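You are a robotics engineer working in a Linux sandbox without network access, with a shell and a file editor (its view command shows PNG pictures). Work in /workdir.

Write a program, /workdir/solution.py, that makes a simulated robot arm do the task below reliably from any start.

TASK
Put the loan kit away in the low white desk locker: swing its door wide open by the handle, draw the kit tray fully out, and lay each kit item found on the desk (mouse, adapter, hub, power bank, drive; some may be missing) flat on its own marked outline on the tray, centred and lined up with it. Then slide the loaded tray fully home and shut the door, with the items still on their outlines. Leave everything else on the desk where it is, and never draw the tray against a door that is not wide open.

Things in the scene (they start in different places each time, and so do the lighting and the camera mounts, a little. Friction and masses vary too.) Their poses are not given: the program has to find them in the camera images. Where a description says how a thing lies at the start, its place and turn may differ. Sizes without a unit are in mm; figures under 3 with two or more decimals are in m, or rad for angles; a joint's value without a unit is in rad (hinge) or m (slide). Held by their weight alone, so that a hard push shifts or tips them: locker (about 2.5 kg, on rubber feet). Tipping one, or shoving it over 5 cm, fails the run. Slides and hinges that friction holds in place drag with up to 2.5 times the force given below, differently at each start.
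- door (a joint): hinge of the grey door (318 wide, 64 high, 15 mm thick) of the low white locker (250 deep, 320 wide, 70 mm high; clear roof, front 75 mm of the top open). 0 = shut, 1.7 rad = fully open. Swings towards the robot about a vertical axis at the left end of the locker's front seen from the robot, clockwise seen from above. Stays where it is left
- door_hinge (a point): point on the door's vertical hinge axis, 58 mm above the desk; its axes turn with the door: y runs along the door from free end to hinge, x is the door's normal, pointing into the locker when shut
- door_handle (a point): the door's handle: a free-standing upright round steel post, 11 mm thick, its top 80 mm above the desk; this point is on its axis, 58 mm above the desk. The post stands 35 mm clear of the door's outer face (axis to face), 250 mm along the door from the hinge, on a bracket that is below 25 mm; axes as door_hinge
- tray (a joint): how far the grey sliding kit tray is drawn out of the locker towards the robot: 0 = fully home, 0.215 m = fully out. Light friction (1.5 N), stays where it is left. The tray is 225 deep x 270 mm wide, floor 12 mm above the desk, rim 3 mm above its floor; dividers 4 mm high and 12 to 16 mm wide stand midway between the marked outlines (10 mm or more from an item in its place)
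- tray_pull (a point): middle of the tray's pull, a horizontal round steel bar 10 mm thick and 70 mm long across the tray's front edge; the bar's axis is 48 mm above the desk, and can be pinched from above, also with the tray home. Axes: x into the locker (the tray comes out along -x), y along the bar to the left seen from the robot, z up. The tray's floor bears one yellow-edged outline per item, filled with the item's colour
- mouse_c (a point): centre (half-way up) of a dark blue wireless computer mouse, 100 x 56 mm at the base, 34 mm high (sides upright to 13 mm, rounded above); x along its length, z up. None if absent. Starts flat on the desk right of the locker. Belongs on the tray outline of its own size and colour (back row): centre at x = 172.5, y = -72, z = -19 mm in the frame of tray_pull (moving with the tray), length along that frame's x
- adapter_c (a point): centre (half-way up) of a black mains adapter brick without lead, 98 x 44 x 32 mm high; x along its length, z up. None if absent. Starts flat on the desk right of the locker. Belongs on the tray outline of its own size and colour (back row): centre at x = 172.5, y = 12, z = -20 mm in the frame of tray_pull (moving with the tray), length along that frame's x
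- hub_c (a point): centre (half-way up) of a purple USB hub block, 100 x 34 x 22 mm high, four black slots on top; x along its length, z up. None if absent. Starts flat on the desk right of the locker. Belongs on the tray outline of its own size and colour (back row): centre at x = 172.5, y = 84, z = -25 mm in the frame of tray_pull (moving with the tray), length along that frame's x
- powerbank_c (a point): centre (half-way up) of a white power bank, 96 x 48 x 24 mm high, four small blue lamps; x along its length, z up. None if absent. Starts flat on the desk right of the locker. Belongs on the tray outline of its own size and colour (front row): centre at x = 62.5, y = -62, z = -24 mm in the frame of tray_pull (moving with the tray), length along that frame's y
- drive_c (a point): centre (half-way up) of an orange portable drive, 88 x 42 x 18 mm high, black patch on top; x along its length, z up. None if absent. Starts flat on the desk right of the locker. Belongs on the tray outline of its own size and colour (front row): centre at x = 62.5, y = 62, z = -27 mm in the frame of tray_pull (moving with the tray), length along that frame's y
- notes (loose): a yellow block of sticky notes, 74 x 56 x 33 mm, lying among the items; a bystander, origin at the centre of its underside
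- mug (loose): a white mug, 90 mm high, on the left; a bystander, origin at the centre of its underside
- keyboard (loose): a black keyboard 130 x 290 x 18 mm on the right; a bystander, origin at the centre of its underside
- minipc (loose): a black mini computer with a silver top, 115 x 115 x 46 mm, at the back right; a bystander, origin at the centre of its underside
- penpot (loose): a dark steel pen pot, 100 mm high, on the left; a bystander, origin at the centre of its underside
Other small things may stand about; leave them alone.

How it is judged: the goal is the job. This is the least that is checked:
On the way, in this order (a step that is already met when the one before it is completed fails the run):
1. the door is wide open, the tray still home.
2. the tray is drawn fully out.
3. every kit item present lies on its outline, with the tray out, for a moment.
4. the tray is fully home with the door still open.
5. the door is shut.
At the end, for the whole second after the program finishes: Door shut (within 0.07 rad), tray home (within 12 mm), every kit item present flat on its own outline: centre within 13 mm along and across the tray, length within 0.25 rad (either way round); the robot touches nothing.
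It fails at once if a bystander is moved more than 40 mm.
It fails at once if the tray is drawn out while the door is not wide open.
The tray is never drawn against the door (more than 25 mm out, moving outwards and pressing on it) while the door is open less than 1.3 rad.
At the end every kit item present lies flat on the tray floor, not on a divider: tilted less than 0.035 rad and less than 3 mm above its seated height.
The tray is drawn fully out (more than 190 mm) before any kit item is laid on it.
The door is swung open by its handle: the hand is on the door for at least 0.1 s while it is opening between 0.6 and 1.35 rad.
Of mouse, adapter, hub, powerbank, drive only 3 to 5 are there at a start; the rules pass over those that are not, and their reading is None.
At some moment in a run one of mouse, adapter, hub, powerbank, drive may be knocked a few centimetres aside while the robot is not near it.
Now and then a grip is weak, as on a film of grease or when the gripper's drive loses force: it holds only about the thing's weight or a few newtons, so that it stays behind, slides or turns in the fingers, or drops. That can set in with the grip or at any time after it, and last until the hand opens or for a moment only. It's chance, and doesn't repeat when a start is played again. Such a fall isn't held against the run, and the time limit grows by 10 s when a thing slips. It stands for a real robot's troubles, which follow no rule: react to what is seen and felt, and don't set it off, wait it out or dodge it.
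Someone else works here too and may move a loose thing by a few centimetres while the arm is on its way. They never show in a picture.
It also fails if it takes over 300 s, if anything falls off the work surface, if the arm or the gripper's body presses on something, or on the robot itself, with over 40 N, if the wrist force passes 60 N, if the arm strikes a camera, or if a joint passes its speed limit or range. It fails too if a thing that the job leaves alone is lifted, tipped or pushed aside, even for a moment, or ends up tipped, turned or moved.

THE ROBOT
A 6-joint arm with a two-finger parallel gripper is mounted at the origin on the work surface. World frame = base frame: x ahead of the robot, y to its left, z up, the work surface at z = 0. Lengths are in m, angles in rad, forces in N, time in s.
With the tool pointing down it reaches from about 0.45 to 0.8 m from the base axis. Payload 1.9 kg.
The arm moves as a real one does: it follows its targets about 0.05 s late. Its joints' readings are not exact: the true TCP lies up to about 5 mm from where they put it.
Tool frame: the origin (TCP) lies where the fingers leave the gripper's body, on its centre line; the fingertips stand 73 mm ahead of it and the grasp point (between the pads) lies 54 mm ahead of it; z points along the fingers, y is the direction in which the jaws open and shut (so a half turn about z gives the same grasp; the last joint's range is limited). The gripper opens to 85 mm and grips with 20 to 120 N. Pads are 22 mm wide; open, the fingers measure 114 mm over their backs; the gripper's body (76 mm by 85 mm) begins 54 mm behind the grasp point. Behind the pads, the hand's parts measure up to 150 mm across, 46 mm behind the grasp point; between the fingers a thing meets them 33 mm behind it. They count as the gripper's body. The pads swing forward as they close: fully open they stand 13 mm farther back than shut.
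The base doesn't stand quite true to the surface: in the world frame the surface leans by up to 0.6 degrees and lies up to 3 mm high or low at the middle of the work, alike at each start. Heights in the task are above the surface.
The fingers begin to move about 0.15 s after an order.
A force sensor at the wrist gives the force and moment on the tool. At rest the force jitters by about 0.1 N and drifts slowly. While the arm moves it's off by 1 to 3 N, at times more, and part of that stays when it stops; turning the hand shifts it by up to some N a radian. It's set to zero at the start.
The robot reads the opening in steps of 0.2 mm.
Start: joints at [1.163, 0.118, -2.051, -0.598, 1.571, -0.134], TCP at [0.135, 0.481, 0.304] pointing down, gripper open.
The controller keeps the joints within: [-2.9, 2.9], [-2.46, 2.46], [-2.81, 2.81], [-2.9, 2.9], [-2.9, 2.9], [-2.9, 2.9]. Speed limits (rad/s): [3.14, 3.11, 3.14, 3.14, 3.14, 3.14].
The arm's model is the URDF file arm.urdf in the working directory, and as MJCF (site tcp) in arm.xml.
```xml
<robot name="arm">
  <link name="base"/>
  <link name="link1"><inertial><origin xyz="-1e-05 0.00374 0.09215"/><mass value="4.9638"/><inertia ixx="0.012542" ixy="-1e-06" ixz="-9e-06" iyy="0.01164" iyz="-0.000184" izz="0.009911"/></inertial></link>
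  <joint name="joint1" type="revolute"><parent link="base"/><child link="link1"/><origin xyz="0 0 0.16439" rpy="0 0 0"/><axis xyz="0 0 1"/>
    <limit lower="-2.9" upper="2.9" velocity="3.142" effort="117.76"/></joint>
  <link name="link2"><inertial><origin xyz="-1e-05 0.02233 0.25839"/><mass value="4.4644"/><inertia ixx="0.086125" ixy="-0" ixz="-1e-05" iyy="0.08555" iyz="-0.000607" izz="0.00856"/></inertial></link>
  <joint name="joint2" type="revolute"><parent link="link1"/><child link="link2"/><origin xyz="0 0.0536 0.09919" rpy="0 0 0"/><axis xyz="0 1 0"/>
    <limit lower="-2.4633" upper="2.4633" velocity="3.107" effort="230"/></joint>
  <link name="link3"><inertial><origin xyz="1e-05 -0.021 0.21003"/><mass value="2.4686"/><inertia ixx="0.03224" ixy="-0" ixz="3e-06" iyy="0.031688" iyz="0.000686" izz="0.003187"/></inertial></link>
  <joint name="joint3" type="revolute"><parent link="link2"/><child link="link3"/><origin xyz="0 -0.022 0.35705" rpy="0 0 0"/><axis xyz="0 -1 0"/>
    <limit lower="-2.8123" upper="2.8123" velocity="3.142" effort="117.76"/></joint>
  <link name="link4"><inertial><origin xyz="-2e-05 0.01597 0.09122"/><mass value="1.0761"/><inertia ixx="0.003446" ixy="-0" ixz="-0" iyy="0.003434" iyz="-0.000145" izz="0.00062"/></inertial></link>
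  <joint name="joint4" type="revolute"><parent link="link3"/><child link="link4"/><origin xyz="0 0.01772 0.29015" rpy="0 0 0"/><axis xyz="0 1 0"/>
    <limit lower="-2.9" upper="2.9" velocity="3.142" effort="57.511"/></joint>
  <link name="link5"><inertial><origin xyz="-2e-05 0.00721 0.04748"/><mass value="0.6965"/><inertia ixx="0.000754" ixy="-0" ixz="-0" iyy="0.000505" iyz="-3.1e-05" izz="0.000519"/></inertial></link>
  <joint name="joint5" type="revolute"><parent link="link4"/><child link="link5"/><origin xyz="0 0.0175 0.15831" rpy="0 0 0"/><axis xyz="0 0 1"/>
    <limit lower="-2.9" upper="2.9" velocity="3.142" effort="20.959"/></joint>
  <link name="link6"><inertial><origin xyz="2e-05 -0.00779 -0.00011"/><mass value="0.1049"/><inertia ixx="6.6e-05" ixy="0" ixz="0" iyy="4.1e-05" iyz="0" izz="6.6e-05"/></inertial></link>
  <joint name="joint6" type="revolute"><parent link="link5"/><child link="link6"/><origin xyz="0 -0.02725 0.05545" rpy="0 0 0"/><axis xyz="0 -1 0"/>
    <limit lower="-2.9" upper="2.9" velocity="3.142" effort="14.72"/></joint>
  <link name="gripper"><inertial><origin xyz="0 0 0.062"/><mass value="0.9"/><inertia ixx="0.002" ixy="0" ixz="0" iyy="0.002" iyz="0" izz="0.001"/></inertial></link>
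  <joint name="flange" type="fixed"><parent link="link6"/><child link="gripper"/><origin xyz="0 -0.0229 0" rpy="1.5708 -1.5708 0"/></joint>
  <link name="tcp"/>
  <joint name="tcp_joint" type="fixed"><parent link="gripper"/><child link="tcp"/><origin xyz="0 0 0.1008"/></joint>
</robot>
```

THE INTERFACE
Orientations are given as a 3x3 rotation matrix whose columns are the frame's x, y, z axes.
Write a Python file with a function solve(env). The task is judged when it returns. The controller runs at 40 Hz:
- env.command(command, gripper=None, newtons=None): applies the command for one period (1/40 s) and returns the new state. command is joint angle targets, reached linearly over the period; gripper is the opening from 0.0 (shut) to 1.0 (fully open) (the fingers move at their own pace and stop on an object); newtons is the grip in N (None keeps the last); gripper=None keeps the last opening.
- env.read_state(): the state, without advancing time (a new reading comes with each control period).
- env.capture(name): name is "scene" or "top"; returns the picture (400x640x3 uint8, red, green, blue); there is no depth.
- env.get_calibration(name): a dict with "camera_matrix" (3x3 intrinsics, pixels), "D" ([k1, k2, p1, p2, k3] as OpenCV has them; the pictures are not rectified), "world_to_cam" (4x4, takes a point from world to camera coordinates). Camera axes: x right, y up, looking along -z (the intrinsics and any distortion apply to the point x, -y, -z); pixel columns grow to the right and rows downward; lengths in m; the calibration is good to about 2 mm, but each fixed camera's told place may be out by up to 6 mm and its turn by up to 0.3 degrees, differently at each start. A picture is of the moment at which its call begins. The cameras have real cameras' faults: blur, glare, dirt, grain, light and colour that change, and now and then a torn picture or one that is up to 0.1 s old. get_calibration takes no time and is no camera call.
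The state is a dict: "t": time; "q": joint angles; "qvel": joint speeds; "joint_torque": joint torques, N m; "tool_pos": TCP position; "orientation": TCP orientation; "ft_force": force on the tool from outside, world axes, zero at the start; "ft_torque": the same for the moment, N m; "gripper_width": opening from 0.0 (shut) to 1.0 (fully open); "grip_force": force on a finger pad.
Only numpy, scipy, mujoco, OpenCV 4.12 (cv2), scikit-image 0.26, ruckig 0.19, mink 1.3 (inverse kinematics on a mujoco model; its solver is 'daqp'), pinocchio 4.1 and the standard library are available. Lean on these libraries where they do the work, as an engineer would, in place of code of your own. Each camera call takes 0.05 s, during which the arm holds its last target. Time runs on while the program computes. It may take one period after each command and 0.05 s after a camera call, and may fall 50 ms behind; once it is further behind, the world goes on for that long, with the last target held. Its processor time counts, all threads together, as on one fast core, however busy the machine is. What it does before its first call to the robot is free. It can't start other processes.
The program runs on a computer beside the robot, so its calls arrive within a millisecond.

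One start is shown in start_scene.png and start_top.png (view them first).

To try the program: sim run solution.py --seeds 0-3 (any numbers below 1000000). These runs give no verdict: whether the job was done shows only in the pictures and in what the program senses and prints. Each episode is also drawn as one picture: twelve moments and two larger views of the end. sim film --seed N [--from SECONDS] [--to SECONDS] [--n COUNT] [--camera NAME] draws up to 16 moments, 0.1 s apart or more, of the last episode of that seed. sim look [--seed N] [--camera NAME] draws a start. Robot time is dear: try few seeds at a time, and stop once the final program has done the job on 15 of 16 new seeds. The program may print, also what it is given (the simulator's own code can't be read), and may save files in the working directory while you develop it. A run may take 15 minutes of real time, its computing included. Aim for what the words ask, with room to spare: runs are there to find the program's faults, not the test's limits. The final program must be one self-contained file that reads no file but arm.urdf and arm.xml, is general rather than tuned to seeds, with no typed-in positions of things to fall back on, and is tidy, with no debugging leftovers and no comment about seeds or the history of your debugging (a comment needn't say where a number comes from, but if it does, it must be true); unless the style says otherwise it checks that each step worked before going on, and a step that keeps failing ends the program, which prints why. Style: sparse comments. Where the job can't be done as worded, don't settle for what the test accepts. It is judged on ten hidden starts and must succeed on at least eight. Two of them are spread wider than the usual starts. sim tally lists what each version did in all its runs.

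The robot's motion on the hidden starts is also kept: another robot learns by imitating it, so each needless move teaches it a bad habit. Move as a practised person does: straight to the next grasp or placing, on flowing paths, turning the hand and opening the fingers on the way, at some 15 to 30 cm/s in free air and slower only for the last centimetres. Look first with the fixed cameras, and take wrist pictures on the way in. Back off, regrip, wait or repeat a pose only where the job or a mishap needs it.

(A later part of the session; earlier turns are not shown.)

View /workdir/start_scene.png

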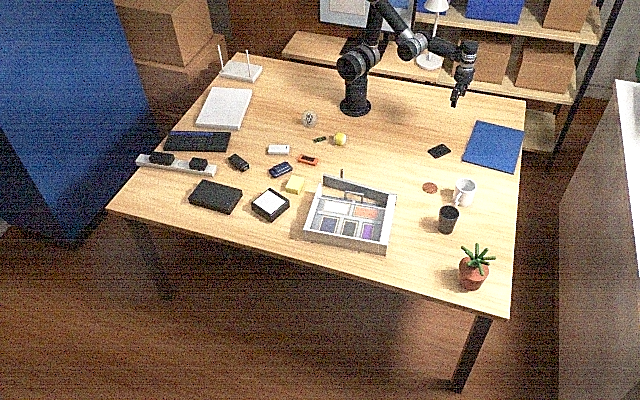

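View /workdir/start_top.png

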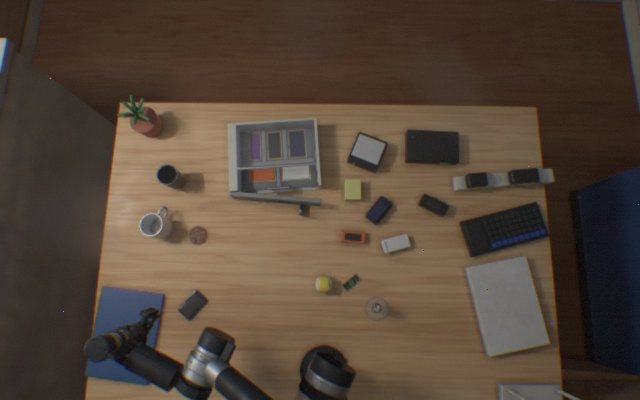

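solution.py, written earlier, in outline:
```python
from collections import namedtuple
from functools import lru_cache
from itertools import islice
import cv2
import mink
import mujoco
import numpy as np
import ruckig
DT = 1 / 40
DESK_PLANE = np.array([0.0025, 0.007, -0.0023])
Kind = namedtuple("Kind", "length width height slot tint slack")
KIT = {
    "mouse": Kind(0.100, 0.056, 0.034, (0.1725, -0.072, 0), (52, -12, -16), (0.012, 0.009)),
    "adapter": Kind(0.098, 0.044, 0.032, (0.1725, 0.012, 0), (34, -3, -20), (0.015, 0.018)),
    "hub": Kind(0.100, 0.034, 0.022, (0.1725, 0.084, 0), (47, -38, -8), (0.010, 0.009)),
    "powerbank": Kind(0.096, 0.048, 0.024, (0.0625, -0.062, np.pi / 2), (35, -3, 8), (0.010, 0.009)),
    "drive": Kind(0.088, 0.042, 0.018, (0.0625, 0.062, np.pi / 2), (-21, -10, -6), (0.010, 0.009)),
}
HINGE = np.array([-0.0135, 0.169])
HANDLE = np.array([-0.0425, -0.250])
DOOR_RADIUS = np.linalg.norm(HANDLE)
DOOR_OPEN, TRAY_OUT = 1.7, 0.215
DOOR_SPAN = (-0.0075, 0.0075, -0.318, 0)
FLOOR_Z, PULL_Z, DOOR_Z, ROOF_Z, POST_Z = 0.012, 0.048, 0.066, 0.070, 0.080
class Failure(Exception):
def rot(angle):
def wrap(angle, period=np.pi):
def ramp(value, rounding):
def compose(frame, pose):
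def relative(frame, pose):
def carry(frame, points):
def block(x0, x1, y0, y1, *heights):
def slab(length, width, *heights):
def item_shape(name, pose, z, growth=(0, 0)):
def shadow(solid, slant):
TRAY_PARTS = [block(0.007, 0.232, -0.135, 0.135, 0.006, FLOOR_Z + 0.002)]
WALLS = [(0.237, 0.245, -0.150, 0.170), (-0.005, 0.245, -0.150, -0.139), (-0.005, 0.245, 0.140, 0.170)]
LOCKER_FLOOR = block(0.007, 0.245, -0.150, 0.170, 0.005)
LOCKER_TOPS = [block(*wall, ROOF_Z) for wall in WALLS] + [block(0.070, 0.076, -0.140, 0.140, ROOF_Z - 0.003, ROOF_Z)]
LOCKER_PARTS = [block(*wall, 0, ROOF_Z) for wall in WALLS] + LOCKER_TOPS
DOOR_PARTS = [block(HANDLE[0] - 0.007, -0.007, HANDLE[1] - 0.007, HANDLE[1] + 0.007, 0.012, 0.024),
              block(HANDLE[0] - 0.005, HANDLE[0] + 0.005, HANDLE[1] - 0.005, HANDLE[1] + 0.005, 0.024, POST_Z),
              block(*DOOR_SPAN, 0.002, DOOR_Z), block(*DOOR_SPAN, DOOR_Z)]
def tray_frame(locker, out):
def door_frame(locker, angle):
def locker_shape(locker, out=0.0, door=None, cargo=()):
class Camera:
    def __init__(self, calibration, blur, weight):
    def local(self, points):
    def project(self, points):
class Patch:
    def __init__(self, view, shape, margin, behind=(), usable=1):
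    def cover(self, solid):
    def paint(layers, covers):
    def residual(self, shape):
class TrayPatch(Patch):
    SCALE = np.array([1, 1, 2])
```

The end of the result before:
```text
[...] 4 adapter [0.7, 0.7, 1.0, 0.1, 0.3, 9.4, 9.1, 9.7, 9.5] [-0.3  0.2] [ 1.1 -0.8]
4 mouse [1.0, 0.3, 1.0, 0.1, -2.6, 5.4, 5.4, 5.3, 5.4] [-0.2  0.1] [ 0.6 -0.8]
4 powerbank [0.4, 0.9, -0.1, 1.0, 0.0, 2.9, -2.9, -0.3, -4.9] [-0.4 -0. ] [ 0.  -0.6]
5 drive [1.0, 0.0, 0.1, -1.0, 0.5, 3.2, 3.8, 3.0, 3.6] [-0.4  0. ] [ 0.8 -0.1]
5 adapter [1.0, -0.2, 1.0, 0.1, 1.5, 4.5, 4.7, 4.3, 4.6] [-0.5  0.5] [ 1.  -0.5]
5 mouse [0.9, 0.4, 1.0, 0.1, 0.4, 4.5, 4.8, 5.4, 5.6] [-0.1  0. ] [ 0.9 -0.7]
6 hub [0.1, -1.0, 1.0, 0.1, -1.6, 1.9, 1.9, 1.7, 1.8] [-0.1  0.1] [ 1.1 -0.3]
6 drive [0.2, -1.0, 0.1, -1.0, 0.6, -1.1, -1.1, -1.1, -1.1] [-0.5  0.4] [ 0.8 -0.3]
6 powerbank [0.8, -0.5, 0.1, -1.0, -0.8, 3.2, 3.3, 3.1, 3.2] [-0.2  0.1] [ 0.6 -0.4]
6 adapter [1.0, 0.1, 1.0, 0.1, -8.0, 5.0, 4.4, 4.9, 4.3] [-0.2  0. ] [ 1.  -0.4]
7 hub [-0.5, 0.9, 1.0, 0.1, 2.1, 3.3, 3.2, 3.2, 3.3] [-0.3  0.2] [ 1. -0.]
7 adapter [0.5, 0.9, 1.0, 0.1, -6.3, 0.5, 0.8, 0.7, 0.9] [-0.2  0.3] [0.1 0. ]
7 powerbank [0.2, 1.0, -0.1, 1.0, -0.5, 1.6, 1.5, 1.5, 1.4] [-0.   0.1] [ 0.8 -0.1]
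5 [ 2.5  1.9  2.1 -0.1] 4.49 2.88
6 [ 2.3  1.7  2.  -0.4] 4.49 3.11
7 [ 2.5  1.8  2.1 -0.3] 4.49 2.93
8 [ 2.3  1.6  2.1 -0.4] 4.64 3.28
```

```bash
cd /workdir; cat > t13.py <<'E'
from solution import *
import pickle,sys,itertools
for s in sys.argv[1:]:
    L=pickle.load(open(f'data/r{s}.pkl','rb'))['L']
    def h(st):
        x,y,z=st['tool_pos']+(TIP-PINCH)*st['orientation'][:,2];return 1000*(z-PINCH-DESK_PLANE@(x,y,1))
    for k,g in itertools.groupby(L,lambda l:l[0].split('/')[-2:]):
        if k==['place','travel']:
            g=list(g);a,b=g[0][3],g[-1][3];r=g[-6][3];R=rot(g[-1][1][3])
            F=b['ft_force']-r['ft_force'];T=b['ft_torque']-r['ft_torque']
            print(s,'w%.0f'%(a['gripper_width']*85),'t%.1f'%b['t'],'rise %.1f'%(h(g[-2][3])-h(a)),'cmd %.1f'%(1000*(g[-2][1][2]-g[0][1][2])),'Fz',[round(float(x[3]['ft_force'][2]-r['ft_force'][2])) for x in g[-5:]],'Fxy',(F[:2]@R).round(1),'cop',(np.array([-T[1],T[0]])/F[2]*1000).round(),'r %.3f'%np.hypot(*g[0][1][:2]),'%.3f'%np.hypot(*g[-1][1][:2]))
E
python3 t13.py 1 2 3 4 5 6 7
```

```text
1 w33 t18.5 rise 12.3 cmd 9.0 Fz [0, 0, 0, 8, 9] Fxy [-2.1 -0.5] cop [-16. -26.] r 0.609 0.616
1 w41 t25.2 rise 12.0 cmd 9.0 Fz [0, 0, 0, 5, 2] Fxy [ 0.3 -0.4] cop [ 56. -20.] r 0.495 0.505
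1 w43 t32.4 rise 12.3 cmd 9.0 Fz [0, 0, 0, 6, 7] Fxy [-0.6 -0.8] cop [ 6. -4.] r 0.713 0.595
1 w55 t39.4 rise 12.0 cmd 9.0 Fz [-1, 0, 1, 14, 9] Fxy [-0.7 -0.6] cop [-23.   6.] r 0.567 0.582
1 w47 t46.4 rise 12.1 cmd 9.0 Fz [0, 0, 0, 2, 4] Fxy [0.5 0.3] cop [30. -3.] r 0.486 0.473
1 w33 t57.5 rise 0.2 cmd -2.0 Fz [0, 0, 1, 12, 10] Fxy [-1.2  0. ] cop [-32. -12.] r 0.615 0.615
1 w48 t61.6 rise -1.0 cmd -3.0 Fz [1, 3, 3, 3, 3] Fxy [0.3 0.4] cop [-12. -10.] r 0.477 0.471
2 w33 t18.9 rise 12.0 cmd 9.1 Fz [0, 0, 1, 14, 15] Fxy [-2.6 -1.4] cop [-24. -10.] r 0.502 0.568
2 w41 t24.3 rise 11.9 cmd 9.1 Fz [0, 1, 1, 6, 3] Fxy [ 0.8 -0. ] cop [34. -0.] r 0.491 0.459
2 w55 t30.5 rise 12.1 cmd 9.2 Fz [0, 0, 0, 14, 17] Fxy [-3.8 -1.2] cop [-29. -11.] r 0.591 0.527
2 w47 t37.1 rise 12.2 cmd 9.5 Fz [0, 0, 0, 7, 3] Fxy [-1.4 -1.1] cop [ 69. -45.] r 0.612 0.419
3 w33 t17.5 rise 12.0 cmd 9.1 Fz [0, 0, 0, 14, 16] Fxy [-2.  -3.7] cop [ -8. -42.] r 0.465 0.510
3 w41 t24.7 rise 12.2 cmd 9.5 Fz [0, 1, 0, 9, 4] Fxy [-1.5 -1.1] cop [ 52. -32.] r 0.624 0.398
3 w55 t30.3 rise 14.2 cmd 10.7 Fz [0, -1, 1, 5, 6] Fxy [-2.  -0.8] cop [28.  4.] r 0.571 0.494
3 w47 t35.5 rise 12.2 cmd 9.5 Fz [0, 0, 0, 9, 3] Fxy [ 0.9 -1.2] cop [ -1. -12.] r 0.669 0.383
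4 w33 t18.8 rise 11.7 cmd 9.0 Fz [3, 2, 3, 3, 3] Fxy [ 0.3 -0.9] cop [ 17. -38.] r 0.579 0.586
4 w43 t24.2 rise 14.2 cmd 10.5 Fz [0, 0, 0, 4, 7] Fxy [-2.2 -1.4] cop [  6. -41.] r 0.690 0.581
4 w55 t29.6 rise 12.0 cmd 9.2 Fz [0, 0, 0, 13, 16] Fxy [-2.5  0. ] cop [-37.  17.] r 0.579 0.587
4 w47 t32.7 rise 74.2 cmd 68.6 Fz [1, 2, 2, 2, 1] Fxy [ 3.  -2.7] cop [74. 45.] r 0.451 0.452
4 w47 t40.9 rise 12.0 cmd 9.5 Fz [0, 0, 0, 5, 5] Fxy [-0.3  1.2] cop [-33.   6.] r 0.448 0.477
5 w41 t20.7 rise 11.8 cmd 9.1 Fz [0, 0, 0, 6, 3] Fxy [1.6 0.3] cop [ 46. -15.] r 0.667 0.480
5 w44 t26.4 rise 12.0 cmd 9.1 Fz [0, 0, 0, 13, 15] Fxy [-2.1 -2.6] cop [-23. -16.] r 0.471 0.582
5 w55 t31.6 rise 12.1 cmd 9.3 Fz [0, 1, 0, 11, 17] Fxy [-3.1 -1.6] cop [-31.   2.] r 0.636 0.581
6 w33 t18.2 rise 12.0 cmd 9.1 Fz [0, 0, 2, 15, 15] Fxy [-3.6 -1.2] cop [-31. -13.] r 0.647 0.600
6 w41 t23.9 rise 12.0 cmd 9.1 Fz [0, 0, 0, 7, 4] Fxy [0.1 0.2] cop [ 23. -27.] r 0.493 0.488
6 w47 t29.8 rise 11.9 cmd 9.1 Fz [0, 0, 0, 6, 3] Fxy [ 1.7 -0.2] cop [16. -8.] r 0.556 0.482
6 w43 t43.1 rise 12.0 cmd 9.1 Fz [0, 0, 0, 12, 12] Fxy [-3.  -0.8] cop [-40.   0.] r 0.674 0.592
7 w33 t17.4 rise 12.1 cmd 9.1 Fz [-1, 0, 1, 15, 14] Fxy [-2.7 -1.9] cop [-31. -16.] r 0.505 0.600
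7 w43 t24.8 rise 12.3 cmd 9.5 Fz [0, 0, 0, 11, 18] Fxy [-2.8 -3.1] cop [-35. -23.] r 0.560 0.572
7 w47 t30.9 rise 11.1 cmd 9.1 Fz [0, 0, 0, 6, 3] Fxy [-0.7 -1.3] cop [ 78. -31.] r 0.462 0.444
7 w43 t35.1 rise -1.0 cmd -3.0 Fz [0, 0, 0, 0, 0] Fxy [0.6 1.2] cop [ -214. -1013.] r 0.575 0.577
```

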